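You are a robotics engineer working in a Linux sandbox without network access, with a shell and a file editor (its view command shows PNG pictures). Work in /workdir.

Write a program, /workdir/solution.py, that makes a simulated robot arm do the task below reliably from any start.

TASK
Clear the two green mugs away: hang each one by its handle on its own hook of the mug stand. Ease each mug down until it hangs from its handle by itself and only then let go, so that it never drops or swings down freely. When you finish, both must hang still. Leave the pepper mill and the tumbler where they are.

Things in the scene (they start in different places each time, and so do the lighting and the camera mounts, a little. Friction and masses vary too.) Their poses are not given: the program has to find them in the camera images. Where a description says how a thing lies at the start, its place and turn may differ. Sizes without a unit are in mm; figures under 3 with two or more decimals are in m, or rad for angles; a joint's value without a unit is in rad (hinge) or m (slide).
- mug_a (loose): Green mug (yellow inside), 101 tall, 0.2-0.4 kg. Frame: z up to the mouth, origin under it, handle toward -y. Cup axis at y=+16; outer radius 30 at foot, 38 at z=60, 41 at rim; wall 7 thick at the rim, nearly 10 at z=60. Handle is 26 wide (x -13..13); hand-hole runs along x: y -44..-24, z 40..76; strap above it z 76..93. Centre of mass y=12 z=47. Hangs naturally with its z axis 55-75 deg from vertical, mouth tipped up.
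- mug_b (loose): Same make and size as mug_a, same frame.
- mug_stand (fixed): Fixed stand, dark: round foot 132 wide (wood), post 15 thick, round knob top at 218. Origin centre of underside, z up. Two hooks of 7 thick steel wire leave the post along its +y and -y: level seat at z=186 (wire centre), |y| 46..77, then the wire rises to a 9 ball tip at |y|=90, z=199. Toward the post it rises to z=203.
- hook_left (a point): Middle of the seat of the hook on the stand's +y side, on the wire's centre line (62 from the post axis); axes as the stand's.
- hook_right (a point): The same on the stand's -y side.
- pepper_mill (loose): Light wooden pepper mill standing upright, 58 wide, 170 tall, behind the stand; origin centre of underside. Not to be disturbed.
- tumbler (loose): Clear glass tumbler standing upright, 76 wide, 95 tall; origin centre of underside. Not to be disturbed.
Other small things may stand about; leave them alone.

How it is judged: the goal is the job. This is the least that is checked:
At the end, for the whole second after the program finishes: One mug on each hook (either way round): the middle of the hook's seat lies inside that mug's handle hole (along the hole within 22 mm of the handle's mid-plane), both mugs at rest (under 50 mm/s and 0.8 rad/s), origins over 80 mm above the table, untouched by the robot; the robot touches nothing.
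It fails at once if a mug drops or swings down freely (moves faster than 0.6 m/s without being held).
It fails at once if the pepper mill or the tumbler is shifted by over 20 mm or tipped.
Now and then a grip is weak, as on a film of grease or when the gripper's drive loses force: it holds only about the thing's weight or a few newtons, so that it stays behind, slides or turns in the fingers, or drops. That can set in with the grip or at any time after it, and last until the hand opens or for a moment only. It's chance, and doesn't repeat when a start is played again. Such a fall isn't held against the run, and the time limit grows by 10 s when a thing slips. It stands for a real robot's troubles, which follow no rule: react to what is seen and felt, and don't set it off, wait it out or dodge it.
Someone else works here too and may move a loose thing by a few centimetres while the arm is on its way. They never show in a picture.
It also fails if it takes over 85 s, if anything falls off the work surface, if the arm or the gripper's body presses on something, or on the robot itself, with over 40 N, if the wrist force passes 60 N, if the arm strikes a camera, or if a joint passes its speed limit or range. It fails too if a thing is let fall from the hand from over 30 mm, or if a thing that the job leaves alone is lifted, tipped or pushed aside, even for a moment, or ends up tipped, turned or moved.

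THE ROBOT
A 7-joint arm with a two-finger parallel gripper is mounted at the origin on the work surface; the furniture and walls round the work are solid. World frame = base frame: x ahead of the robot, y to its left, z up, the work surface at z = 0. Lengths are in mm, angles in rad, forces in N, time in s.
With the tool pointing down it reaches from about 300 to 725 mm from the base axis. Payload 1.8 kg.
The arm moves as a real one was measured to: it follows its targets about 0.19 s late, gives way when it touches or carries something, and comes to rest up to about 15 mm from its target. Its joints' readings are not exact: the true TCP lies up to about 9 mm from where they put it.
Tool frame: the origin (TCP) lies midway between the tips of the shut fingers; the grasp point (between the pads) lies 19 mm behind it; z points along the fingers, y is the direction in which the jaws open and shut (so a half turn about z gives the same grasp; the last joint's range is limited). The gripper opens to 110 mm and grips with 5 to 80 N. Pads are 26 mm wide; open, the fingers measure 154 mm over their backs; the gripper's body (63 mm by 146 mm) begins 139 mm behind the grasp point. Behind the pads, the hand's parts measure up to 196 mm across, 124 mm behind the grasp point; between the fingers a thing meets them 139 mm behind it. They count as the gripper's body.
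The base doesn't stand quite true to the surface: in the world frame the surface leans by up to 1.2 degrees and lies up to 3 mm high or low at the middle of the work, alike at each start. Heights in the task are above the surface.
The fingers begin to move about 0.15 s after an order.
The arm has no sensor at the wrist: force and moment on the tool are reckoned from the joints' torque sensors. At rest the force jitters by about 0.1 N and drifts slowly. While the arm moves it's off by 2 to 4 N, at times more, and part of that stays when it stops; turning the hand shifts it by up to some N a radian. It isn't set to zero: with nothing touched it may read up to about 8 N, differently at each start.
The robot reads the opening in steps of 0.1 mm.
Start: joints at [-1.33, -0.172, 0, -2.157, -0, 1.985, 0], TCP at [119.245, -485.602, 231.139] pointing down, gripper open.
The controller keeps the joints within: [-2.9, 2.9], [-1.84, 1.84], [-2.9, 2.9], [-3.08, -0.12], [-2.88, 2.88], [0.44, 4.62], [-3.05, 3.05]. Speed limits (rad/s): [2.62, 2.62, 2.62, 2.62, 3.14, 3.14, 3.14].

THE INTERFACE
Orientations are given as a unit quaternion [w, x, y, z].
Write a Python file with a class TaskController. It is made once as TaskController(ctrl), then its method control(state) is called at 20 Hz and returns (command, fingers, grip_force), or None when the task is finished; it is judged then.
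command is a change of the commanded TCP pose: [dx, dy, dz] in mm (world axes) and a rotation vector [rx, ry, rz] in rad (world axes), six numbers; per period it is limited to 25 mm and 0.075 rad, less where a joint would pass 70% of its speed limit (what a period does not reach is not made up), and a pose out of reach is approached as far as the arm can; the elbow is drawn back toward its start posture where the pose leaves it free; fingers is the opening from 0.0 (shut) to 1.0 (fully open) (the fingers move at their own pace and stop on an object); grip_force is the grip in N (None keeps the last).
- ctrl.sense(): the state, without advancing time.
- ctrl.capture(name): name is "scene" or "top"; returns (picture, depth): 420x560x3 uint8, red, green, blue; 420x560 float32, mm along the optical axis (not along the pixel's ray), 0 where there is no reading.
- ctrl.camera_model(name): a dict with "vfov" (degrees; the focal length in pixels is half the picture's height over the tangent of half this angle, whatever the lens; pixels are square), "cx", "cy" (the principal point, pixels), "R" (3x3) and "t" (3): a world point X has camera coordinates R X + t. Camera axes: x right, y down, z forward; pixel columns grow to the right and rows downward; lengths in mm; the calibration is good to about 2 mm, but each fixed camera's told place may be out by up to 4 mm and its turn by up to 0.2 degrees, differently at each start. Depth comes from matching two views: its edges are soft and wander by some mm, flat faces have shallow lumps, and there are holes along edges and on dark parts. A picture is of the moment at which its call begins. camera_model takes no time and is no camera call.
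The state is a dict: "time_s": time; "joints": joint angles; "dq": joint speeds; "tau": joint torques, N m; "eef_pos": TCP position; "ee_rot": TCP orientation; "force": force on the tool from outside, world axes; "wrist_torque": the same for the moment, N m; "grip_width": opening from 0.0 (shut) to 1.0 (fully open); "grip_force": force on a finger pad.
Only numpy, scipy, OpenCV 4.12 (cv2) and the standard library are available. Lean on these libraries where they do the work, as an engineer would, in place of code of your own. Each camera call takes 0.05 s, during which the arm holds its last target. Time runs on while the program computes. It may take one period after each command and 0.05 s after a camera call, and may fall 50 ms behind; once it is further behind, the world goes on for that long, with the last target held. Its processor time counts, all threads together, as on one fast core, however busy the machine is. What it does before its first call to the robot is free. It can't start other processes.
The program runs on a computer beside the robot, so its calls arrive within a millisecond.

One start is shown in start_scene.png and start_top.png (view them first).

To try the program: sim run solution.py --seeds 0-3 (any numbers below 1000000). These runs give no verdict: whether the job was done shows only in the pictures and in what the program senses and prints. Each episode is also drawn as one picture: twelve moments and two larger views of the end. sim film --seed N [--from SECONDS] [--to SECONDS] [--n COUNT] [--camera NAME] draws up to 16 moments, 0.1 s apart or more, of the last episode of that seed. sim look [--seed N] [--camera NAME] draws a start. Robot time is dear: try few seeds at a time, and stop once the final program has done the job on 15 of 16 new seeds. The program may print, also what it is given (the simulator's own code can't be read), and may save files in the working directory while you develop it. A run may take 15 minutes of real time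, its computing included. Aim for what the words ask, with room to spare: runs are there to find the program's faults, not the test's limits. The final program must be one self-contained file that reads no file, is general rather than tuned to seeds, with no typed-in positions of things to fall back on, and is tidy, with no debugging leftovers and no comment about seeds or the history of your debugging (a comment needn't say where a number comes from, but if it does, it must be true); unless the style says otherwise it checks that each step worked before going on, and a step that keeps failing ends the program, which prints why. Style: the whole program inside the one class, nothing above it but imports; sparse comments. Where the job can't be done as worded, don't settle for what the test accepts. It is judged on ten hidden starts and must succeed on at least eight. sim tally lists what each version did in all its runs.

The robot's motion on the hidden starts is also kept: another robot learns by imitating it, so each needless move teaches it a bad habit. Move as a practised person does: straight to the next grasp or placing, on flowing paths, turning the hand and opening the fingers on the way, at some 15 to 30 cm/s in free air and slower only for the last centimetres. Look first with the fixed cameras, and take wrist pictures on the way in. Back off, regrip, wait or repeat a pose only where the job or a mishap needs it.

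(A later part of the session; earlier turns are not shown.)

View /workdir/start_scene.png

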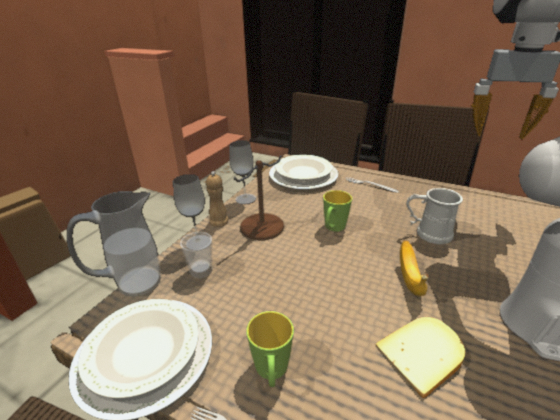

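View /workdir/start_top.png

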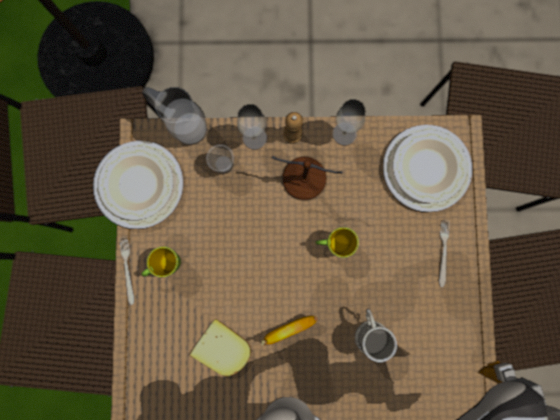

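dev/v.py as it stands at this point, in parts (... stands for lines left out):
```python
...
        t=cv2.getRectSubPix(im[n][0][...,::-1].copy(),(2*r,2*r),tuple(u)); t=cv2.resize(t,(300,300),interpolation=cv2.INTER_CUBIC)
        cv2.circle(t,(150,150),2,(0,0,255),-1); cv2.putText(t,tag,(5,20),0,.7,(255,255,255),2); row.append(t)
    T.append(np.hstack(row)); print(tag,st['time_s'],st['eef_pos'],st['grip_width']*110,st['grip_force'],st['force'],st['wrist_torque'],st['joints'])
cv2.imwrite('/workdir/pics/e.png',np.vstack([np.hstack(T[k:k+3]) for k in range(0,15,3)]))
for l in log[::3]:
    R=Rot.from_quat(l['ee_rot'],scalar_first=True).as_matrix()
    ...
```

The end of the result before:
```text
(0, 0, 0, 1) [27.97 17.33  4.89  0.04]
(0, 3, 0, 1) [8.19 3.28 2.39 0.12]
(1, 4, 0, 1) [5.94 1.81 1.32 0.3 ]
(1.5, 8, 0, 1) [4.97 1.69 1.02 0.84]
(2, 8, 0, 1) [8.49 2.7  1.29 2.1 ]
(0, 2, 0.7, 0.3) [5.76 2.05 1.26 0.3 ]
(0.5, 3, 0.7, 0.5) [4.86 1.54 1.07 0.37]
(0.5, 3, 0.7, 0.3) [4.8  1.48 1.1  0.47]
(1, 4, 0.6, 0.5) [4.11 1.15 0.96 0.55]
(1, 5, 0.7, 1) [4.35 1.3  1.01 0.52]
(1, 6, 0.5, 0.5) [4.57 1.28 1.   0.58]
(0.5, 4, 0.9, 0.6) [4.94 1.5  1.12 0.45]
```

```bash
cd /workdir; cat > solution.py <<'E'
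import itertools

import cv2
import numpy as np
from scipy import interpolate, ndimage, optimize, spatial
from scipy.spatial.transform import Rotation


class TaskController:
    """Hangs two mugs on the stand. Poses are 4x4 matrices in mm; the hand's is at the grasp point."""

    class Mishap(Exception):
        pass

    DT = 0.05
    DOWN = np.diag([1.0, -1.0, -1.0])
    LIMITS = np.array([[-2.9, -1.84, -2.9, -3.08, -2.88, 0.44, -3.05], [2.9, 1.84, 2.9, -0.12, 2.88, 4.62, 3.05]])
    SLACK = np.array([0.003, 0.005, 0.003, 0.006, 0.011, 0.016, 0.012])  # joint friction made up for, rad
    GRIP = 60.0
    # Handle centre line in the mug frame: y, z, half thickness, half width.
    HANDLE = [(-22, 87, 4.5, 9), (-35, 84, 4, 7), (-47, 74, 4, 6), (-52, 58, 4, 6),
              (-49, 42, 4, 6), (-40, 30, 4, 6), (-28, 22, 4, 7), (-16, 19, 4.5, 9)]
    CENTRE = np.array([0.0, 10.0, 50.0])
    HOLE = np.array([0.0, -34.5, 58.0])
    REST = np.array([0.0, -41.5, 67.0])  # where the wire lies in a hanging mug
    HANG_TILT = np.radians(68)
    WIRE = np.array([(10, 203), (20, 201), (33, 193), (46, 186), (77, 186), (84, 190), (90, 199)], float)
    SEAT = 63.0

    def __init__(self, ctrl):
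        self.build_mug()
        self.ctrl = ctrl
        self.cams = {}
        self.mugs = []
        self.in_hand = None
        self.route = []
        self.guard = None
        self.frozen = False
        self.opening, self.force = 110.0, self.GRIP
        self.sent = None
        self.job = self.run()

    def control(self, state):
        self.read(state)
        if self.sent is None:
            self.sent, self.clock = self.hand, self.now - self.DT
            self.trim, self.slack = np.zeros(6), np.zeros(7)
            self.halt()
        trouble = self.guard() if self.guard else None
        try:
            if trouble:
                self.guard = None
                self.halt()
                self.job.throw(self.Mishap(trouble))
            else:
                next(self.job)
        except StopIteration:
            return None
        return self.servo(), self.opening / 110, self.force

    def read(self, state):
        self.now, self.joints = state["time_s"], state["joints"]
        self.push, self.width = np.asarray(state["force"]), 110 * state["grip_width"]
        rot = Rotation.from_quat(np.roll(state["ee_rot"], -1)).as_matrix()
        self.hand = self.pose(rot, state["eef_pos"] - 19 * rot[:, 2])

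    # ---------------------------------------------------------------- the job

    def run(self):
        try:
            yield from self.survey()
        except self.Mishap as why:
            print("Stopped:", why)
            return
        mishaps = 0
        while True:
            hooks = [self.hook_of(mug) for mug in self.mugs]
            try:
                if None not in hooks:
                    if (yield from self.confirm()):
                        print("Both mugs hang.")
                        return
                    raise self.Mishap("a mug is not hanging still")
                # Right side first: a mug on the left hook would hide the right one from the scene camera.
                self.active = hooks.index(None)
                side = 1 if -1 in hooks else -1
                if self.mugs[self.active][2, 2] > 0.95:
                    yield from self.pick(lambda grasp: self.hang_cost(grasp, side))
                    yield from self.hang(side)
                else:
                    yield from self.pick(lambda grasp: self.placing(np.linalg.inv(grasp))[0])
                    yield from self.put_down()
            except self.Mishap as why:
                while why:
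                    mishaps += 1
                    print(f"{self.now:.1f} s: {why}")
                    if mishaps > 6:
                        print("Stopped: too many failed attempts.")
                        return
                    why = yield from self.recover()

    def pick(self, onward_cost):
        self.opening, self.force = 110.0, self.GRIP
        planned = None
        while True:
            mug = self.mugs[self.active]
            if planned is None or self.gap(mug, planned) > 8:
                if planned is not None:
                    self.route = [leg for leg in self.route if leg[0][2] > above[2, 3]]
                grasp, planned = (yield from self.choose_grasp(mug, onward_cost)), mug
                above = self.lifted(mug @ grasp, 62)
                self.route = self.route[:0] + self.travel(self.lifted(mug @ grasp, 100)) + [self.leg(above, 160)]
            while len(self.route) > 1 and np.linalg.norm(self.hand[:3, 3] - above[:3, 3]) > 170:
                yield
            near = not self.route
            yield from self.track()
            mug = self.mugs[self.active]
            if self.gap(mug, planned) > 8:
                continue
            if near and self.off_line(mug @ grasp) < 7:
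                break
            self.route[-1:] = [self.leg(self.lifted(mug @ grasp, 62), 160)] if self.route else []
            if near:
                self.route = [self.leg(self.lifted(mug @ grasp, 62), 160)]
        self.route = [self.leg(mug @ grasp, 110)]
        self.watch_force(9, "the fingers met something on the way down")
        yield from self.settle(3.0, 0.4)
        self.guard = None
        while self.opening > 74:
            self.opening -= 6
            yield
        self.opening = 0.0
        yield from self.wait(0.35)
        if not 68 < self.width < 88:
            raise self.Mishap(f"the fingers closed to {self.width:.0f} mm, not round the cup")
        self.in_hand = np.linalg.inv(self.hand) @ mug
        self.in_hand[1, 3] -= self.apply(self.in_hand, [0, 16, 85])[1]
        self.gripped = self.in_hand
        self.watch_grip()

    def hang(self, side):
        tilt = self.thread_tilt(np.linalg.inv(self.in_hand))
        entry = lambda reach: self.holding(self.on_hook(side, reach, 196, tilt, self.HOLE))
        start = self.lifted(self.hand, 35)
        self.route = [self.leg(start, 150)]
        self.route += self.travel(entry(150), start) + [self.leg(entry(122), 120)]
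        yield from self.wait(0.6)
        while len(self.route) > 1:
            yield from self.check_grip()
            self.route[-2:] = [self.leg(entry(150), 260), self.leg(entry(122), 120)][2 - min(2, len(self.route)):]
            yield from self.wait(0.2, lambda: len(self.route) > 1)
        for attempt in range(3):
            yield from self.line_up(lambda: entry(122))
            if (yield from self.thread(side, tilt)):
                break
            print(f"{self.now:.1f} s: the handle caught on the hook")
            self.route = [self.leg(entry(122), 80)]
        else:
            raise self.Mishap("the handle will not go on the hook")
        yield from self.ease_down(side)
        yield from self.let_go()

    def line_up(self, target):
        for _ in range(4):
            self.route = [self.leg(target(), 120)]
            yield from self.settle(6.0, 0.8)
            yield from self.check_grip()
            miss = self.apply(self.hand @ self.in_hand, self.HOLE) - self.apply(target() @ self.in_hand, self.HOLE)
            if np.linalg.norm((miss @ self.stand[:3, :3])[[0, 2]]) < 4.5:
                return
        raise self.Mishap("the handle will not line up with the hook")

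    def thread(self, side, tilt):
        steps = [(108, 197, 50), (88, 194, 55), (72, 190, 55)]
        self.route = [self.leg(self.holding(self.on_hook(side, reach, z, tilt, self.HOLE)), speed)
                      for reach, z, speed in steps]
        for share in (0.25, 0.5, 0.75, 1.0):
            wire = self.HOLE + share * (self.REST - self.HOLE)
            mug = self.on_hook(side, max(self.SEAT, 72 - 18 * share), 188 + 3 * share,
                               tilt + share * (self.HANG_TILT - tilt), wire)
            self.route.append(self.leg(self.holding(mug), 60, 0.55))
        before = self.push
        while len(self.route) > 2:
            yield
            if side * (self.push - before) @ self.stand[:3, 1] > 6 or np.linalg.norm(self.push - before) > 11:
                self.halt()
                return False
        yield from self.settle(2.5, 0.5)
        return True

    def ease_down(self, side):
        yield from self.look_in_hand()
        goal = self.holding(self.on_hook(side, self.SEAT, 186, self.HANG_TILT, self.REST))
        before = self.push[2]
        self.route = [self.leg(goal, 20, 0.3), self.leg(self.lifted(goal, -16), 12)]
        borne = 0
        while borne < 2:
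            if not self.route:
                raise self.Mishap("the hook did not take the mug's weight")
            yield
            borne = borne + 1 if self.push[2] - before > 3.2 else 0
        self.freeze()
        if self.hook_of(self.hand @ self.in_hand) != side:
            raise self.Mishap("the mug came to rest beside the hook")

    def let_go(self):
        self.guard = None
        self.freeze()
        for self.force in (25.0, 10.0, 5.0):
            yield from self.wait(0.1)
        mug = self.mugs[self.active] = self.hand @ self.in_hand
        self.in_hand, held = None, self.width
        for extra in (0.5, 1.5, 3, 6, 10, 14, 18):
            self.opening = min(held + extra, 110.0)
            yield
        yield from self.wait(0.15)
        self.resume()
        back = mug[:3, 2] - self.hand[:3, 2]
        away = self.hand.copy()
        away[:3, 3] += 75 * back / np.linalg.norm(back)
        self.route = [self.leg(away, 150)]
        yield from self.wait(0.3)

    def put_down(self):
        cost, mug = self.placing(self.in_hand)
        if not np.isfinite(cost):
            raise self.Mishap("no room to put the mug down")
        start = self.lifted(self.hand, max(0, 110 - self.apply(self.hand @ self.in_hand, self.CENTRE)[2]))
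        self.route = [self.leg(start, 150)] + self.travel(self.lifted(self.holding(mug), 35), start)
        yield from self.settle(6.0, 0.6)
        yield from self.look_in_hand()
        goal = self.holding(mug)
        self.route = [self.leg(self.lifted(goal, 10), 80, 0.6), self.leg(self.lifted(goal, -20), 25)]
        before = self.push[2]
        while self.route and self.push[2] - before < 5:
            yield
        if not self.route:
            raise self.Mishap("the table did not take the mug's weight")
        yield from self.let_go()
        yield from self.settle(10.0, 0.3)
        yield from self.locate(self.active)

    def recover(self):
        try:
            self.guard = None
            self.halt()
            if self.in_hand is not None and self.width > 55:
                yield from self.look_in_hand()
                self.watch_grip()
                yield from self.put_down()
            else:
                self.in_hand, self.opening = None, 110.0
                yield from self.wait(0.3)
                away = self.hand.copy()
                away[:3, 3] -= 90 * self.hand[:3, 2]
                self.route = [self.leg(away, 150)]
                yield from self.settle(10.0, 0.3)
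                yield from self.locate(self.active)
        except self.Mishap as why:
            return why

    def confirm(self):
        yield from self.settle(10.0, 0.1)
        for _ in range(8):
            before = list(self.mugs)
            for self.active in range(2):
                yield from self.locate(self.active)
                if self.hook_of(self.mugs[self.active]) is None:
                    return False
            if max(map(self.gap, before, self.mugs)) < 2.5:
                return True
        return False

    def check_grip(self):
        yield from self.look_in_hand()
        turn = Rotation.from_matrix(self.in_hand[:3, :3] @ self.gripped[:3, :3].T).magnitude()
        if turn > np.radians(14) or self.gap(self.in_hand, self.gripped) > 24:
            raise self.Mishap("the mug slipped in the fingers")

    def watch_grip(self):
        self.guard = lambda: "the mug slipped out of the fingers" if self.width < 55 else None

    def watch_force(self, limit, message):
        before = self.push
        self.guard = lambda: message if np.linalg.norm(self.push - before) > limit else None

    # ---------------------------------------------------------------- planning

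    def on_hook(self, side, reach, height, tilt, point):
        """Mug pose, mouth tipped toward the robot, with one of its points in the hook's plane."""
        rot = Rotation.from_euler("xz", [-tilt, np.pi / 2]).as_matrix()
        return self.stand @ self.pose(rot, [0, side * reach, height] - rot @ point)

    def hook_of(self, mug):
        for side in (-1, 1):
            x, y, z = self.apply(np.linalg.inv(mug) @ self.stand, [0, 62 * side, 186])
            if abs(x) < 20 and -51 < y < -22 and 32 < z < 82:
                return side

    def holding(self, mug):
        return mug @ np.linalg.inv(self.in_hand)

    def thread_tilt(self, grasp):
        # The hand must lean back far enough for the top camera to see the handle.
        lean = np.arctan2(grasp[1, 2], -grasp[2, 2])
        return np.clip(lean + np.radians(16), np.radians(34), np.radians(46))

    def choose_grasp(self, mug, onward_cost):
        """Jaws across the cup, the hand leaning by some angle toward some bearing from the handle."""
        if mug[2, 2] > 0.95:
            options = [(abs(b) / 12 + abs(lean - 20) / 8, b, lean, 0)
                       for b in (0, -15, 15, -30, 30, -45, 45) for lean in (0, 10, 20, 30)]
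        else:
            up = np.degrees(np.arctan2(mug[2, 0], -mug[2, 1]))
            options = [(abs(b) / 20 + abs(lean - 50) / 15, up + b, lean, 8)
                       for b in (0, -10, 10, -20, 20) for lean in (40, 50, 60, 70)]
        obstacles = self.obstacles()
        handle = np.c_[self.apply(mug, self.handle), np.full(len(self.handle), 2.0)]
        best, chosen = np.inf, None
        for (cost, bearing, lean, back), flip in itertools.product(sorted(options), (0, 180)):
            if cost + flip / 100 >= best:
                continue
            rot = Rotation.from_euler("zyz", [flip, lean, bearing - 90], degrees=True).as_matrix() @ self.DOWN
            grasp = self.pose(rot, [0, 16, 80] - back * rot[:, 2])
            hands = np.array([self.lifted(mug @ grasp, rise) for rise in (0, 30, 62, 100)])
            tips = self.apply(hands[0], np.array([[x, y, 19] for x in (-13, 13) for y in (-58, 58)]))
            cost += flip / 100 + self.tightness(self.clearance(hands, obstacles, 110), 25)
            cost += self.tightness(min(self.clearance(hands[:1], handle, 84), self.height(tips).min()) + 3, 10)
            if cost < best:
                cost += self.reach_cost(hands[0])
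            if cost < best:
                cost += onward_cost(grasp)
                yield
            if cost < best:
                best, chosen = cost, grasp
        if chosen is None:
            raise self.Mishap("no way to grasp the mug")
        return chosen

    def hang_cost(self, grasp, side):
        tilt = self.thread_tilt(grasp)
        hands = np.array([self.on_hook(side, 72, 190, tilt, self.HOLE) @ grasp,
                          self.on_hook(side, self.SEAT, 186, self.HANG_TILT, self.REST) @ grasp])
        return self.tightness(self.clearance(hands, self.obstacles(), 100), 12) + self.reach_cost(hands[1])

    def placing(self, in_hand):
        """Cost and pose for standing the held mug on a free spot, handle to the left as far as possible."""
        obstacles = self.obstacles()
        here = self.apply(self.mugs[self.active], self.CENTRE)[:2]
        toward = self.homes[self.active] - here
        spots = [here + share * toward for share in (0, 0.5, 1)]
        options = [(k / 2 + abs(turn) / 40, k, turn) for k in range(3) for turn in range(-150, 181, 30)]
        best, chosen = np.inf, None
        for cost, k, turn in sorted(options):
            if cost >= best:
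                break
            mug = self.standing(spots[k], np.radians(90 + turn))
            hand = mug @ np.linalg.inv(in_hand)
            cost += self.tightness(self.clearance(np.array([hand, self.lifted(hand, 40)]), obstacles, 110, in_hand), 25)
            if cost < best:
                cost += self.reach_cost(hand)
            if cost < best:
                best, chosen = cost, mug
        return best, chosen

    def travel(self, goal, start=None):
        """Route legs to the goal: straight, or by the shortest clear detour."""
        a = self.aim if start is None else self.to_vector(start)
        b = self.to_vector(goal)
        obstacles = self.obstacles()
        width = self.opening if self.in_hand is None else self.width
        room = lambda path: self.clearance(self.to_pose(path), obstacles, width, self.in_hand)
        wanted = min(30, room(np.array([a, b])) - 2)
        outward = (a + b)[:2] / 2 - self.stand[:2, 3]
        outward /= np.linalg.norm(outward)
        detours = sorted(itertools.product((0, 35, 70, 120), (0, 40, 80, 140), (0.5, 0.2, 0.8)),
                         key=lambda d: np.hypot(d[0], d[1]) + 30 * abs(d[2] - 0.5))
        best, chosen = -np.inf, None
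        for out, up, share in detours:
            via = a + share * (b - a) + np.r_[out * outward, up, 0, 0, 0]
            clear = room(np.vstack([np.linspace(a, via, 8)[1:], np.linspace(via, b, 8)[1:-1]]))
            if clear > best:
                best, chosen = clear, via
            if clear >= wanted:
                break
        if best < min(3, wanted):
            raise self.Mishap("no clear way for the hand")
        return [(chosen, 260, 1.25), (b, 260, 1.25)]

    def obstacles(self):
        others = [self.apply(mug, self.skin) for k, mug in enumerate(self.mugs) if k != self.active]
        return np.vstack([self.fixed] + [np.c_[points, np.ones(len(points))] for points in others])

    def clearance(self, hands, balls, width, in_hand=None):
        local = (balls[:, :3] - hands[:, None, :3, 3]) @ hands[:, :3, :3]
        near = (np.abs(local[..., :2]).max(-1) < 150) & (local[..., 2] < 150)
        local, radii = local[near], np.broadcast_to(balls[:, 3], near.shape)[near]
        distance = self.hand_distance(local, width)
        if in_hand is not None:
            distance = np.minimum(distance, self.mug_distance(self.apply(np.linalg.inv(in_hand), local), 0))
        return (distance - radii).min(initial=50.0)

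    @staticmethod
    def tightness(clearance, wanted):
        return np.inf if clearance < 1 else 8 * max(0, 1 - clearance / wanted) ** 2 + 2 * max(0, 1 - clearance / wanted)

    def reach_cost(self, hand):
        bearing = np.arctan2(hand[1, 3], hand[0, 3])
        q = np.array([bearing, 0, 0, -2.2, 0, 2.2, bearing - self.to_vector(hand)[5]])
        for _ in range(25):
            pose, jacobian = self.kinematics(q)
            error, inverse = self.difference(hand, pose), np.linalg.pinv(jacobian)
            step = inverse @ error - (np.eye(7) - inverse @ jacobian) @ (q * [0, 0, 0.3, 0, 0.3, 0, 0])
            q = q + step / max(1, np.abs(step).max() / 0.4)
            if np.abs(step).max() < 0.01:
                break
        margin = min((q - self.LIMITS[0]).min(), (self.LIMITS[1] - q).min(), -0.5 - q[3])
        return np.inf if np.linalg.norm(error[:3]) > 5 else self.tightness(100 * margin - 3, 20)

    # ---------------------------------------------------------------- motion

    def leg(self, hand, speed, turn_rate=1.25):
        return self.to_vector(hand), speed, turn_rate

    def wait(self, seconds, unless_done=lambda: True):
        until = self.now + seconds - 0.01
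        while self.now < until and unless_done():
            yield

    def settle(self, tolerance, patience):
        while self.route:
            yield
        goal = self.to_pose(self.aim)
        yield from self.wait(0.2)
        yield from self.wait(0.3 + patience, lambda: np.linalg.norm(self.hand[:3, 3] - goal[:3, 3]) > tolerance)

    def off_line(self, goal):
        line = self.lifted(goal, 1)[:3, 3] - goal[:3, 3]
        return np.linalg.norm(np.cross(self.hand[:3, 3] - goal[:3, 3], line))

    def halt(self):
        self.route, self.frozen = [], False
        self.aim = self.to_vector(self.hand)
        self.recent = [self.aim] * 7
        self.smooth = self.expected = self.aim
        self.wanted = self.hand

    def freeze(self):
        self.route, self.frozen = [], True

    def resume(self):
        self.halt()
        self.trim = self.difference(self.sent, self.hand) - self.kinematics(self.joints)[1] @ (self.SLACK * self.slack)

    def advance(self):
        time = self.DT
        while self.route and time > 0:
            goal, speed, turn_rate = self.route[0]
            left = goal - self.aim
            needed = max(np.linalg.norm(left[:3]) / speed, np.linalg.norm(left[3:]) / turn_rate, 1e-6)
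            self.aim = self.aim + left * min(1, time / needed)
            if needed <= time:
                self.route.pop(0)
            time -= needed
        self.expected = self.expected + (self.smooth - self.expected) * self.DT / 0.19
        self.recent = self.recent[1:] + [self.aim]
        self.smooth = np.average(self.recent, axis=0, weights=[1, 2, 2, 2, 2, 2, 1])

    def servo(self):
        """Follows the smoothed route, with feedback on the measured pose and a push through joint friction."""
        periods = int(np.clip(round((self.now - self.clock) / self.DT), 1, 3))
        self.clock = self.now
        if self.frozen:
            return np.zeros(6)
        for _ in range(periods):
            self.advance()
        error = self.difference(self.to_pose(self.expected), self.hand)
        pace = np.linalg.norm((self.smooth - self.expected) * [1, 1, 1, 300, 300, 300])
        self.trim += 4 * self.DT * error / (1 + (pace / 35) ** 2)
        self.trim = np.clip(self.trim, [-25] * 3 + [-0.1] * 3, [25] * 3 + [0.1] * 3)
        wanted = self.moved(self.to_pose(self.smooth), self.trim + 0.8 * error)
        jacobian = self.kinematics(self.joints)[1]
        turning = np.linalg.pinv(jacobian) @ self.difference(wanted, self.wanted)
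        self.slack, self.wanted = np.clip(self.slack + turning / self.SLACK, -1, 1), wanted
        step = self.difference(self.moved(wanted, jacobian @ (self.SLACK * self.slack)), self.sent)
        step /= max(1, np.linalg.norm(step[:3]) / 23, np.linalg.norm(step[3:]) / 0.074)
        before, self.sent = self.sent, self.moved(self.sent, step)
        return np.r_[step[:3] + 19 * (self.sent[:3, 2] - before[:3, 2]), step[3:]]

    # ---------------------------------------------------------------- vision

    def survey(self):
        shots = {}
        for name in ("top", "scene"):
            model = self.ctrl.camera_model(name)
            rot = np.asarray(model["R"])
            self.cams[name] = dict(rot=rot, origin=-rot.T @ model["t"], centre=np.array([model["cx"], model["cy"]]),
                                   focal=210 / np.tan(np.radians(model["vfov"] / 2)), scale=1.0)
            shots[name] = self.shoot(name)
        self.find_table(shots)
        self.find_stand(shots)
        spots = self.green_spots(shots["top"])
        if len(spots) != 2:
            raise self.Mishap(f"found {len(spots)} green mugs instead of two")
        for spot in sorted(spots, key=lambda p: p[1]):
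            views = [self.view(shot, spot, 130, ()) for shot in shots.values()]
            mug, good = self.best_fit(views, [self.standing(spot[:2], self.handle_bearing(shots["top"], spot))], True)
            if not good:
                raise self.Mishap("a mug does not stand upright in plain view")
            self.mugs.append(mug)
        self.homes = [self.apply(mug, self.CENTRE)[:2] for mug in self.mugs]
        self.find_clutter(shots["top"])
        self.read(self.ctrl.sense())
        yield

    def shoot(self, name):
        self.read(self.ctrl.sense())
        hand = self.hand
        picture, depth = self.ctrl.capture(name)
        self.read(self.ctrl.sense())
        return dict(cam=self.cams[name], rgb=picture.astype(np.float32), depth=depth, hand=hand, width=self.width)

    def shoot_both(self):
        scene = self.shoot("scene")
        yield
        return [scene, self.shoot("top")]

    def cloud(self, shot, stride):
        v, u = np.mgrid[:420:stride, :560:stride]
        return self.unproject(shot, u.ravel(), v.ravel())

    def unproject(self, shot, u, v):
        cam, depth = shot["cam"], shot["depth"][v, u]
        return (cam["origin"] + self.rays(cam, np.c_[u, v]) * depth[:, None] * cam["scale"])[depth > 0]

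    def find_table(self, shots):
        planes = []
        for shot in shots.values():
            points = self.cloud(shot, 4)
            points = points[(np.abs(points - [500, 0, 0]) < [300, 420, 30]).all(1)]
            for _ in range(5):
                basis = np.c_[points[:, :2] - [500, 0], np.ones(len(points))]
                plane = np.linalg.lstsq(basis, points[:, 2], rcond=None)[0]
                misfit = points[:, 2] - basis @ plane
                points = points[np.abs(misfit) < 2.2 * misfit.std()]
            altitude = shot["cam"]["origin"][2]
            shot["cam"]["scale"] = altitude / (altitude - plane[2])
            planes.append(plane[:2])
        slope = np.mean(planes, axis=0)
        self.table = self.pose(Rotation.from_rotvec([slope[1], -slope[0], 0]).as_matrix(), [500, 0, 0])

    def find_stand(self, shots):
        top, scene = self.cams["top"], self.cams["scene"]
        red, light = {}, {}
        for name, shot in shots.items():
            rgb = cv2.GaussianBlur(shot["rgb"], (0, 0), 0.6)
            total = rgb @ np.ones(3, np.float32) + 30
            red[name], light[name] = (rgb[..., 0] - rgb[..., 1]) / total, np.sqrt(total) / 100

        # The foot is a red-brown disc at table height.
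        radius = 66 * top["focal"] / top["origin"][2]
        r = np.hypot(*np.mgrid[-32:33, -32:33]) / radius
        disc, ring = r < 0.95, (r > 1.05) & (r < 1.3)
        match = cv2.filter2D(np.clip(red["top"], 0.05, 0.18), -1, disc / disc.sum() - ring / ring.sum())
        match[cv2.blur(shots["top"]["depth"], (9, 9)) > top["origin"][2] + 120] = 0
        v, u = np.unravel_index(match.argmax(), match.shape)
        if match[v, u] < 0.04:
            raise self.Mishap("cannot find the stand")
        foot = self.on_table(top, [u, v], 12)

        along = np.linspace(14, 89, 26)
        wire = np.vstack([np.c_[0 * along, s * along, np.interp(along, *self.WIRE.T)] for s in (-1, 1)])
        angle = np.linspace(0, 2 * np.pi, 48, endpoint=False)
        circle = np.c_[np.cos(angle), np.sin(angle), 0 * angle]
        place = lambda x, y, yaw: self.upright([x, y], yaw / 90)

        def ridge(image, uv):
            tangent = np.vstack([np.gradient(half, axis=0) for half in np.split(uv, 2)])
            across = 3 * tangent[:, ::-1] * [1, -1] / np.linalg.norm(tangent, axis=1, keepdims=True)
            left, middle, right = self.sample(image, np.array([uv - across, uv, uv + across]))
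            return np.clip(np.minimum(left, right) - middle, 0, 0.08).mean()

        def top_misfit(p):
            stand = place(*p)
            inner, outer = self.sample(red["top"], self.project(top, self.apply(
                stand, np.array([63 * circle, 69 * circle]) + [0, 0, 10])))
            return -ridge(red["top"], self.project(top, self.apply(stand, wire))) - (inner - outer).mean()

        guess = min(([*foot[:2], yaw] for yaw in np.arange(-140, 141, 3.0)), key=top_misfit)
        self.stand = place(*self.polish(top_misfit, guess, 2.0))
        if ridge(red["top"], self.project(top, self.apply(self.stand, wire))) < 0.012:
            raise self.Mishap("cannot make out the hooks")

        # Where the scene camera sees the post, the knob and the wires.
        pixel = np.linalg.norm(self.stand[:3, 3] + [0, 0, 170] - scene["origin"]) / scene["focal"]
        post = self.project(scene, self.apply(self.stand, np.outer(np.linspace(90, 190, 12), [0, 0, 1])))
        knob = self.project(scene, self.apply(self.stand, [0, 0, 208]))
        cap = circle[28:45:2, :2]
        rim = np.vstack([post + [7.5 / pixel, 0], post - [7.5 / pixel, 0], knob + cap * 10 / pixel])
        outward = np.vstack([np.tile([1, 0], (12, 1)), np.tile([-1, 0], (12, 1)), cap])
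        hooks = self.project(scene, self.apply(self.stand, wire))

        def scene_misfit(shift):
            inner, outer = self.sample(light["scene"], np.array([rim - outward, rim + outward]) + shift)
            return -(outer - inner).mean() - ridge(light["scene"], hooks + shift) - ridge(red["scene"], hooks + shift)

        guess = min(itertools.product(np.arange(-6.0, 7), repeat=2), key=lambda s: scene_misfit(np.array(s)))
        shift = self.polish(scene_misfit, guess, 0.7)

        # Share the two cameras' disagreement out, so that both put the hooks in the same place.
        middle = self.apply(self.stand, [0, 0, 195])
        sights = [(top, self.project(top, middle), 3.5), (scene, self.project(scene, middle) + shift, 2.8)]
        normal = np.diag([0, 0, 1 / 2.5 ** 2])
        target = normal @ middle
        across = []
        for cam, uv, sigma in sights:
            ray = self.rays(cam, uv[None])[0]
            across.append(np.eye(3) - np.outer(ray, ray) / (ray @ ray))
            normal, target = normal + across[-1] / sigma ** 2, target + across[-1] @ cam["origin"] / sigma ** 2
        agreed = np.linalg.solve(normal, target)
        for (cam, _, _), projector in zip(sights, across):
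            cam["origin"] = cam["origin"] + projector @ (agreed - cam["origin"])
        self.stand[:3, 3] += agreed - middle
        self.table[2, 3] += (agreed - middle)[2]
        self.fixed = np.vstack([np.c_[self.apply(self.stand, points), np.full(len(points), size)] for points, size in (
            (wire[::2], 4.5), (np.outer(np.arange(15, 205, 8), [0, 0, 1]), 7.5), (np.array([[0, 0, 208]]), 11),
            (59 * circle[::2] + [0, 0, 7], 7), (35 * circle[::4] + [0, 0, 7], 7))])

    def find_clutter(self, shot):
        points = self.cloud(shot, 2)
        height = self.height(points)
        points = points[(height > 18) & (height < 300) & (np.hypot(*points[:, :2].T) > 190)]
        x, y, _ = self.apply(np.linalg.inv(self.stand), points).T
        keep = (np.hypot(x, y) > 72) & ((np.abs(x) > 40) | (np.abs(y) > 120))
        keep &= self.hand_distance(self.apply(np.linalg.inv(shot["hand"]), points), 110) > 60
        for mug in self.mugs:
            keep &= self.mug_distance(self.apply(np.linalg.inv(mug), points), 0) > 22
        cells, counts = np.unique(np.round(points[keep] / 14), axis=0, return_counts=True)
        cells = 14 * cells[counts > 1]
        self.fixed = np.vstack([self.fixed, np.c_[cells, np.full(len(cells), 7.0)]])

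    @staticmethod
    def colours(rgb):
        """A measure that is near zero off the mugs, the mugs' mask, and the mask of their green outside."""
        r, g, b = cv2.split(cv2.GaussianBlur(rgb, (0, 0), 0.7))
        tint = g - (r + b) / 2
        mask = (tint > 0.17 * g + 2) & (r < 1.36 * g)
        return tint, mask, mask & (g > 1.1 * r)

    def green_spots(self, shot):
        _, mask, green = self.colours(shot["rgb"])
        count, labels, stats, _ = cv2.connectedComponentsWithStats(mask.astype(np.uint8))
        spots = []
        for k in np.flatnonzero((stats[:, 4] > 150) & (stats[:, 4] < 6000)):
            blob = labels == k
            points = self.unproject(shot, *np.nonzero(blob)[::-1])
            if (blob & green).sum() > 15 and len(points) > 30 and 5 < np.median(self.height(points)) < 230:
                spots.append(np.r_[np.median(points[:, :2], axis=0), np.percentile(points[:, 2], 90) - 40])
        return spots

    def handle_bearing(self, shot, spot):
        _, mask, _ = self.colours(shot["rgb"])
        bearings = np.radians(np.arange(0, 360, 6))
        ring = spot + np.stack([np.c_[r * np.cos(bearings), r * np.sin(bearings), 0 * bearings + 15]
                                for r in (52, 58, 64)])
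        hits = self.sample(mask.astype(np.float32), self.project(shot["cam"], ring)).sum(0)
        return bearings[ndimage.gaussian_filter1d(hits, 1, mode="wrap").argmax()]

    def view(self, shot, centre, radius, others, frame=np.eye(4)):
        """Sight lines along the outline of the mug near a place, and points on its surface, in a given frame."""
        cam = shot["cam"]
        distance = (centre - cam["origin"]) @ cam["rot"][2]
        middle = self.project(cam, centre)
        reach = radius * cam["focal"] / distance
        u0, v0 = np.clip(middle - reach, 0, [550, 410]).astype(int)
        u1, v1 = np.clip(middle + reach, [u0 + 10, v0 + 10], [560, 420]).astype(int)
        tint, mask, green = self.colours(shot["rgb"][v0:v1, u0:u1])
        depth = shot["depth"][v0:v1, u0:u1]
        green &= np.abs(depth - distance) < 0.8 * radius
        _, labels = cv2.connectedComponents(mask.astype(np.uint8))
        blobs = np.flatnonzero(np.bincount(labels[green], minlength=1) > 5)
        contours = cv2.findContours(np.isin(labels, blobs).astype(np.uint8), cv2.RETR_LIST, cv2.CHAIN_APPROX_NONE)[0]
        uv = np.vstack([np.zeros((0, 2))] + [c[:, 0] for c in contours if len(c) > 10])
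        nearest = cv2.erode(np.where(depth > 0, depth, 1e4).astype(np.float32), np.ones((9, 9)))
        uv = uv[(uv > 2).all(1) & (uv < [u1 - u0 - 3, v1 - v0 - 3]).all(1)]
        uv = uv[self.sample(nearest, uv) > distance - 0.9 * radius][::1 + len(uv) // 170]

        outward = -np.c_[self.sample(cv2.Sobel(tint, -1, 1, 0), uv), self.sample(cv2.Sobel(tint, -1, 0, 1), uv)]
        outward /= np.linalg.norm(outward, axis=1, keepdims=True) + 1e-9
        steps = np.arange(-2.5, 2.6, 0.5)
        fall = np.maximum(-np.diff(self.sample(tint, uv[:, None] + outward[:, None] * steps[:, None])), 0) ** 3
        uv = uv + outward * (fall @ (steps[:-1] + 0.25) / (fall.sum(1) + 1e-9))[:, None] + [u0, v0]
        rays = self.rays(cam, uv)
        rays /= np.linalg.norm(rays, axis=1, keepdims=True)

        v, u = np.nonzero(cv2.erode(green.astype(np.uint8), np.ones((5, 5))))
        points = self.unproject(shot, u + u0, v + v0)[::1 + len(u) // 50]
        span = np.linalg.norm(centre - cam["origin"])
        before = cam["origin"] + rays[:, None] * (span + np.arange(-120, 10, 8.0))[:, None]
        keep = self.hand_distance(self.apply(np.linalg.inv(shot["hand"]), before), shot["width"], False).min(1) > 4
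        for other in others:
            back = np.linalg.inv(other)
            keep &= self.graze(self.apply(back, cam["origin"]), rays @ other[:3, :3])[1] > 4
            points = points[self.mug_distance(self.apply(back, points), 0) > 12]
        back = np.linalg.inv(frame)
        return (np.tile(self.apply(back, cam["origin"]), (keep.sum(), 1)), rays[keep] @ frame[:3, :3],
                outward[keep] @ cam["rot"][:2] @ frame[:3, :3], self.apply(back, points))

    def graze(self, origins, rays):
        """For sight lines in the mug frame: the point where each comes closest to the mug, and how close."""
        rows = np.arange(len(rays))
        point = origins + rays * ((self.CENTRE - origins) * rays).sum(1, keepdims=True)
        for steps, order in ((np.arange(-68, 69, 4.0), 0), (np.arange(-3, 3.1, 1.5), 1)):
            line = point[:, None] + rays[:, None] * steps[:, None]
            distance = self.mug_distance(line, order)
            point = line[rows, distance.argmin(1)]
        return point, distance.min(1)

    def fit(self, views, start, on_table, rounds=10):
        """Robust Gauss-Newton fit of the mug's pose; also gives the number of outline points it explains."""
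        origins, rays, outward, points = (np.vstack(part) for part in zip(*views))
        sigma = [100, 100, 1.5, 0.004, 0.004, 0.4] if on_table else [15, 15, 15, 0.08, 0.08, 0.08]
        prior = np.diag(1 / np.square(sigma))
        centred = self.pose(np.eye(3), self.CENTRE)
        start = body = start @ centred
        n = len(rays)
        for k in range(rounds):
            mug = body @ np.linalg.inv(centred)
            back, rot = np.linalg.inv(mug), mug[:3, :3]
            touch = np.vstack([self.graze(self.apply(back, origins), rays @ rot)[0], self.apply(back, points)])
            probes = self.mug_distance(touch[:, None] + np.vstack([np.zeros(3), np.eye(3), -np.eye(3)]), 1)
            miss, normal = probes[:, 0], (probes[:, 1:4] - probes[:, 4:]) @ rot.T
            normal[:n] -= rays * (normal[:n] * rays).sum(1, keepdims=True)
            normal /= np.linalg.norm(normal, axis=1, keepdims=True) + 1e-6
            facing = (normal[:n] * outward).sum(1) > 0.3
            scale = max(1.5, 1.5 * 1.45 ** (rounds - 3 - k))
            weight = np.r_[facing / (1 + (miss[:n] / scale) ** 2) / 4, 1 / (1 + (miss[n:] / (scale + 3)) ** 2) / 150]
            rows = np.c_[normal, np.cross((touch - self.CENTRE) @ rot.T, normal)]
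            body = self.moved(body, np.linalg.solve(rows.T @ (rows * weight[:, None]) + prior,
                                                    rows.T @ (weight * miss) + prior @ self.difference(start, body)))
        return body @ np.linalg.inv(centred), (facing / (1 + (miss[:n] / 2.5) ** 4)).sum()

    def best_fit(self, views, starts, on_table):
        mug, score = max((self.fit(views, start, on_table) for start in starts), key=lambda found: found[1])
        return mug, score > max(25, 0.68 * sum(len(view[0]) for view in views))

    def others(self):
        return [mug for k, mug in enumerate(self.mugs) if k != self.active]

    def track(self):
        mug = self.mugs[self.active]
        shots = yield from self.shoot_both()
        views = [self.view(shot, self.apply(mug, self.CENTRE), 125, self.others()) for shot in shots]
        found, good = self.best_fit(views, [mug], mug[2, 2] > 0.99)
        yield
        if good:
            self.mugs[self.active] = found
        else:
            self.halt()
            yield from self.locate(self.active)

    def locate(self, index):
        """Finds a mug that is not held, wherever and however it lies."""
        shots = yield from self.shoot_both()
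        mug = self.mugs[index]
        views = [self.view(shot, self.apply(mug, self.CENTRE), 125, self.others()) for shot in shots]
        found, good = self.best_fit(views, [mug], False)
        if good:
            self.mugs[index] = found
            return
        raise self.Mishap("cannot find the mug")

    def look_in_hand(self):
        shots = yield from self.shoot_both()
        views = [self.view(shot, self.apply(shot["hand"] @ self.in_hand, self.CENTRE), 115, self.others(), shot["hand"])
                 for shot in shots]
        found, good = self.best_fit(views, [self.in_hand], False)
        for angle in (0.35, -0.35, 0.7, -0.7, 1.05):
            if not good:
                yield
                turned = self.pose(Rotation.from_euler("y", angle).as_matrix(), np.zeros(3)) @ self.in_hand
                found, good = self.best_fit(views, [turned], False)
        if not good:
            raise self.Mishap("cannot make out the mug in the hand")
        self.in_hand = found

    @staticmethod
    def polish(cost, guess, size):
        simplex = guess + size * np.vstack([np.zeros(len(guess)), np.eye(len(guess))])
        return optimize.minimize(cost, guess, method="Nelder-Mead", options=dict(initial_simplex=simplex, xatol=0.05)).x

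    @staticmethod
    def sample(image, uv):
        return ndimage.map_coordinates(image, [uv[..., 1], uv[..., 0]], order=1, mode="nearest")

    @staticmethod
    def project(cam, points):
        local = (points - cam["origin"]) @ cam["rot"].T
        return local[..., :2] / local[..., 2:] * cam["focal"] + cam["centre"]

    @staticmethod
    def rays(cam, uv):
        return np.c_[(uv - cam["centre"]) / cam["focal"], np.ones(len(uv))] @ cam["rot"]

    def on_table(self, cam, uv, height):
        ray = self.rays(cam, np.array([uv]))[0]
        return cam["origin"] + ray * (height - self.height(cam["origin"])) / (ray @ self.table[:3, 2])

    # ---------------------------------------------------------------- shapes and geometry

    def build_mug(self):
        """Signed distance to the mug, taken as solid, on a 1 mm grid."""
        self.corner = np.array([-85.0, -100.0, -45.0])
        x, y, z = np.meshgrid(np.arange(-85.0, 86), np.arange(-100.0, 101), np.arange(-45.0, 146),
                              indexing="ij", sparse=True)
        wall = np.hypot(x, y - 16) - np.interp(z, [0, 30, 60, 101], [30, 34.7, 38, 41]) + 2
        ends = np.abs(z - 50.5) - 48.5
        cup = np.hypot(np.maximum(wall, 0), np.maximum(ends, 0)) + np.minimum(np.maximum(wall, ends), 0) - 2
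        line = interpolate.CubicSpline(np.linspace(0, 1, len(self.HANDLE)), self.HANDLE)(np.linspace(0, 1, 300))
        off, k = spatial.cKDTree(line[:, :2]).query(np.stack(np.broadcast_arrays(y[0], z[0]), -1))
        strap = np.hypot(off, np.maximum(np.abs(x) - line[k, 3] + line[k, 2], 0)) - line[k, 2]
        self.field = np.minimum(cup, strap).astype(np.float32)
        surface = np.argwhere(np.abs(self.field) < 0.5) + self.corner
        self.skin = surface[np.unique(surface // 12, axis=0, return_index=True)[1]]
        self.handle = np.array([(side * w, y, z) for y, z, _, w in line[::15] for side in (-1, 1)])

    def mug_distance(self, points, order):
        grid = (points - self.corner).reshape(-1, 3).T
        return ndimage.map_coordinates(self.field, grid, order=order, mode="nearest").reshape(points.shape[:-1])

    @staticmethod
    def hand_distance(points, width, wrist=True):
        x, y, behind = np.abs(points[..., 0]), np.abs(points[..., 1]), 19 - points[..., 2]
        outside = lambda *gaps: np.sqrt(sum(np.maximum(gap, 0) ** 2 for gap in gaps))
        back = width / 2 + np.interp(behind, [0, 40, 80, 158], [5, 23, 41, 43])
        finger = outside(x - np.where(behind > 115, 19, 13), np.maximum(width / 2 - y, y - back),
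                         np.abs(behind - 79) - 79)
        distance = np.minimum(finger, outside(x - 32, y - 73, np.abs(behind - 195) - 37))
        if wrist:
            distance = np.minimum(distance, outside(np.hypot(x, y) - 80, np.abs(behind - 340) - 95))
        return distance

    def kinematics(self, q):
        frame, frames = np.eye(4), []
        for angle, a, d, twist in zip(q, (0, 0, 0, 82.5, -82.5, 0, 88), (333, 0, 316, 0, 384, 0, 329.3),
                                      (0, -1, 1, 1, -1, 1, 1)):
            c, s, straight = np.cos(angle), np.sin(angle), 1 - abs(twist)
            frame = frame @ np.array([[c, -s, 0, a], [s * straight, c * straight, -twist, -twist * d],
                                      [s * twist, c * twist, straight, straight * d], [0, 0, 0, 1]])
            frames.append(frame)
        axes, origins = np.array(frames)[:, :3, 2], np.array(frames)[:, :3, 3]
        return frame, np.vstack([np.cross(axes, frame[:3, 3] - origins).T, axes.T])

    def to_vector(self, hand):
        """Position, lean and heading; the heading is unwrapped to suit the last joint's range."""
        axis = np.cross([0, 0, -1], hand[:3, 2])
        lean = axis / np.sinc(np.arccos(np.clip(-hand[2, 2], -1, 1)) / np.pi)
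        ahead = Rotation.from_rotvec(-lean).apply(hand[:3, 0])
        bearing = np.arctan2(hand[1, 3], hand[0, 3])
        heading = (np.arctan2(ahead[1], ahead[0]) - bearing + np.pi) % (2 * np.pi) - np.pi + bearing
        return np.r_[hand[:3, 3], lean[:2], heading]

    def to_pose(self, vector):
        rot = Rotation.from_rotvec(vector[..., 3:] * [1, 1, 0]) * Rotation.from_rotvec(vector[..., 3:] * [0, 0, 1])
        return self.pose(rot.as_matrix() @ self.DOWN, vector[..., :3])

    def height(self, points):
        return (points - self.table[:3, 3]) @ self.table[:3, 2]

    def upright(self, xy, yaw):
        foot = np.r_[xy, -self.height(np.r_[xy, 0]) / self.table[2, 2]]
        return self.pose(self.table[:3, :3] @ Rotation.from_euler("z", yaw).as_matrix(), foot)

    def standing(self, xy, handle_bearing):
        return self.upright(xy, handle_bearing + np.pi / 2) @ self.pose(np.eye(3), -self.CENTRE * [1, 1, 0])

    def lifted(self, hand, rise):
        """The hand raised as steeply as it can be without moving across its jaws."""
        up = np.array([0, 0, 1]) - hand[2, 1] * hand[:3, 1]
        return self.pose(hand[:3, :3], hand[:3, 3] + rise * up / np.linalg.norm(up))

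    def gap(self, a, b):
        marks = np.array([self.HOLE, [0, 16, 101], [0, 16, 0]])
        return np.linalg.norm(self.apply(a, marks) - self.apply(b, marks), axis=1).max()

    def moved(self, pose, step):
        return self.pose(Rotation.from_rotvec(step[3:]).as_matrix() @ pose[:3, :3], pose[:3, 3] + step[:3])

    @staticmethod
    def difference(a, b):
        return np.r_[a[:3, 3] - b[:3, 3], Rotation.from_matrix(a[:3, :3] @ b[:3, :3].T).as_rotvec()]

    @staticmethod
    def apply(pose, points):
        return np.asarray(points) @ pose[:3, :3].T + pose[:3, 3]

    @staticmethod
    def pose(rot, position):
        matrix = np.zeros(rot.shape[:-2] + (4, 4))
        matrix[..., :3, :3], matrix[..., :3, 3], matrix[..., 3, 3] = rot, position, 1
        return matrix
E
cat > dev/off.py <<'E'
import sys,time; sys.path.insert(0,'/workdir')
from cm import *
from solution import TaskController as TC
class Fake:
    def __init__(s,d): s.d=d
    def sense(s): return s.d['st']
    def capture(s,n): return s.d[n][0]
    def camera_model(s,n): return s.d[n+'_m']
def drain(g):
    try:
        while 1: next(g)
    except StopIteration as e: return e.value
def overlay(c,name,rgb,centre,r,sc,mugs,uvs=None):
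    cam=c.cams[name]; u=c.project(cam,centre); 
    A=np.array([[sc,0,-(u[0]-r)*sc],[0,sc,-(u[1]-r)*sc]])
    t=cv2.warpAffine(np.ascontiguousarray(rgb[...,::-1]).astype(np.uint8),A,(int(2*r*sc),)*2,flags=cv2.INTER_CUBIC)
    def dots(X,col):
        for p in c.project(cam,X): cv2.circle(t,tuple(np.round(A@np.r_[p,1]).astype(int)),0,col,-1)
    al=np.linspace(10,90,30); a=np.linspace(0,6.283,60)
    for s in(-1,1): dots(c.apply(c.stand,np.c_[0*al,s*al,np.interp(al,*c.WIRE.T)]),(0,255,255))
    dots(c.apply(c.stand,np.outer(np.arange(0,219,6),[0,0,1])),(0,255,255))
    for z in (0,12): dots(c.apply(c.stand,np.c_[66*np.cos(a),66*np.sin(a),0*a+z]),(0,255,255))
    for m in mugs:
        dots(c.apply(m,np.c_[41*np.cos(a),16+41*np.sin(a),0*a+101]),(0,0,255)); dots(c.apply(m,np.c_[30*np.cos(a),16+30*np.sin(a),0*a]),(0,0,255)); dots(c.apply(m,c.handle),(255,0,255))
    if uvs is not None: dots(uvs,(255,255,0))
    return t
if __name__=='__main__':
  T=[]
  for i in range(8):
    d=load(i); c=TC(Fake(d)); c.read(d['st']); c.halt(); t=time.process_time(); drain(c.survey()); t1=time.process_time()
    print(i,'stand',c.stand[:3,3],np.degrees(np.arctan2(c.stand[1,0],c.stand[0,0])).round(1),len(c.fixed),'shift',[c.cams[n]['origin']+d[n+'_m']['R'].T@d[n+'_m']['t'] for n in c.cams],'t %.2f'%(t1-t))
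    for k,side in((0,-1),(1,1)):
        c.active=k; m=c.mugs[k]; t=time.process_time(); g=drain(c.choose_grasp(m,lambda g:c.hang_cost(g,side)))
        print('   ',m[:3,3],np.degrees(np.arctan2(-m[1,1],-m[0,1])).round(1),'lean %.0f bearing %.0f'%(np.degrees(np.arccos(-g[2,2])),np.degrees(np.arctan2(g[0,0],-g[1,0]))),'hang %.1f clear %.0f'%(c.hang_cost(g,side),c.clearance(np.array([c.lifted(m@g,r) for r in(0,30,62,100)]),c.obstacles(),110)),'t %.2f'%(time.process_time()-t))
        if k==0: c.mugs0=list(c.mugs); c.mugs[0]=c.on_hook(-1,63,186,c.HANG_TILT,c.REST)
    T.append(np.hstack([overlay(c,n,d[n][0][0],c.apply(c.stand,[0,0,z]),56,4,c.mugs0) for n,z in(('scene',120),('top',150))]))
  cv2.imwrite('/workdir/pics/e.png',np.vstack([np.hstack(T[k:k+2]) for k in range(0,8,2)]))
E
OMP_NUM_THREADS=1 python3 dev/off.py
```

View /workdir/pics/e.png

```text
0 stand [580.44  78.71  -0.44] -15.5 1068 shift [array([-4.61, -1.29, -0.52]), array([2.95, 0.83, 1.22])] t 0.11
    [ 610.63 -103.06   -3.2 ] 131.0 lean 20 bearing 15 hang 1.2 clear 33 t 0.04
    [419.66 337.33   8.7 ] 54.4 lean 20 bearing -15 hang 0.7 clear 50 t 0.02
1 stand [628.32 103.91   0.07] 25.7 1106 shift [array([0.64, 0.64, 0.14]), array([-0.41, -0.41,  0.22])] t 0.11
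    [ 503.56 -337.41   -6.56] 66.3 lean 20 bearing 15 hang 0.3 clear 48 t 0.04
    [469.02 143.11   3.85] 89.1 lean 20 bearing -30 hang 0.0 clear 25 t 0.05
2 stand [629.78  72.68  -2.24] -6.0 1066 shift [array([-3.1 ,  1.4 , -0.35]), array([ 1.98, -0.9 ,  3.12])] t 0.11
    [ 472.21 -189.69   -4.92] 38.4 lean 20 bearing 15 hang 0.3 clear 50 t 0.04
    [401.14 201.03   3.91] 69.3 lean 20 bearing -15 hang 0.7 clear 50 t 0.03
3 stand [614.96  83.92  -0.68] 8.3 1114 shift [array([1.19, 1.2 , 0.23]), array([-0.76, -0.77,  0.43])] t 0.11
    [ 500.47 -220.6    -2.51] 47.8 lean 20 bearing 15 hang 0.3 clear 50 t 0.04
    [517.45 212.98   3.46] 71.3 lean 20 bearing 30 hang 1.9 clear 35 t 0.08
4 stand [618.34 -64.21  -1.93] -20.1 1046 shift [array([1.84, 0.21, 0.21]), array([-1.17, -0.14, -0.76])] t 0.11
    [ 510.27 -134.94    0.36] 65.1 lean 10 bearing -30 hang 2.1 clear 22 t 0.07
    [427.79 245.75   7.55] 96.6 lean 20 bearing -15 hang 0.7 clear 50 t 0.03
5 stand [578.1   94.48   0.11] -3.9 1060 shift [array([2.96, 1.78, 0.45]), array([-1.89, -1.14,  0.15])] t 0.11
    [ 467.01 -225.97   -0.15] 52.9 lean 30 bearing 15 hang 0.0 clear 50 t 0.08
    [397.82 335.59   6.62] 74.4 lean 20 bearing -15 hang 0.7 clear 50 t 0.03
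6 stand [585.48  80.79   0.37] 3.5 1090 shift [array([1.4 , 0.61, 0.2 ]), array([-0.9 , -0.39, -0.12])] t 0.11
    [ 489.94 -262.52   -3.55] 116.3 lean 20 bearing 15 hang 1.1 clear 50 t 0.04
    [426.99 348.49   8.12] 74.5 lean 20 bearing -15 hang 1.0 clear 50 t 0.03
7 stand [609.94  29.13  -2.27] -15.3 1160 shift [array([-3.12,  0.4 , -0.36]), array([ 2.  , -0.26,  2.27])] t 0.11
    [ 499.   -154.52   -2.14] 132.3 lean 20 bearing 15 hang 0.3 clear 40 t 0.04
    [406.53 248.32   6.24] 53.0 lean 20 bearing -15 hang 0.7 clear 43 t 0.03
```

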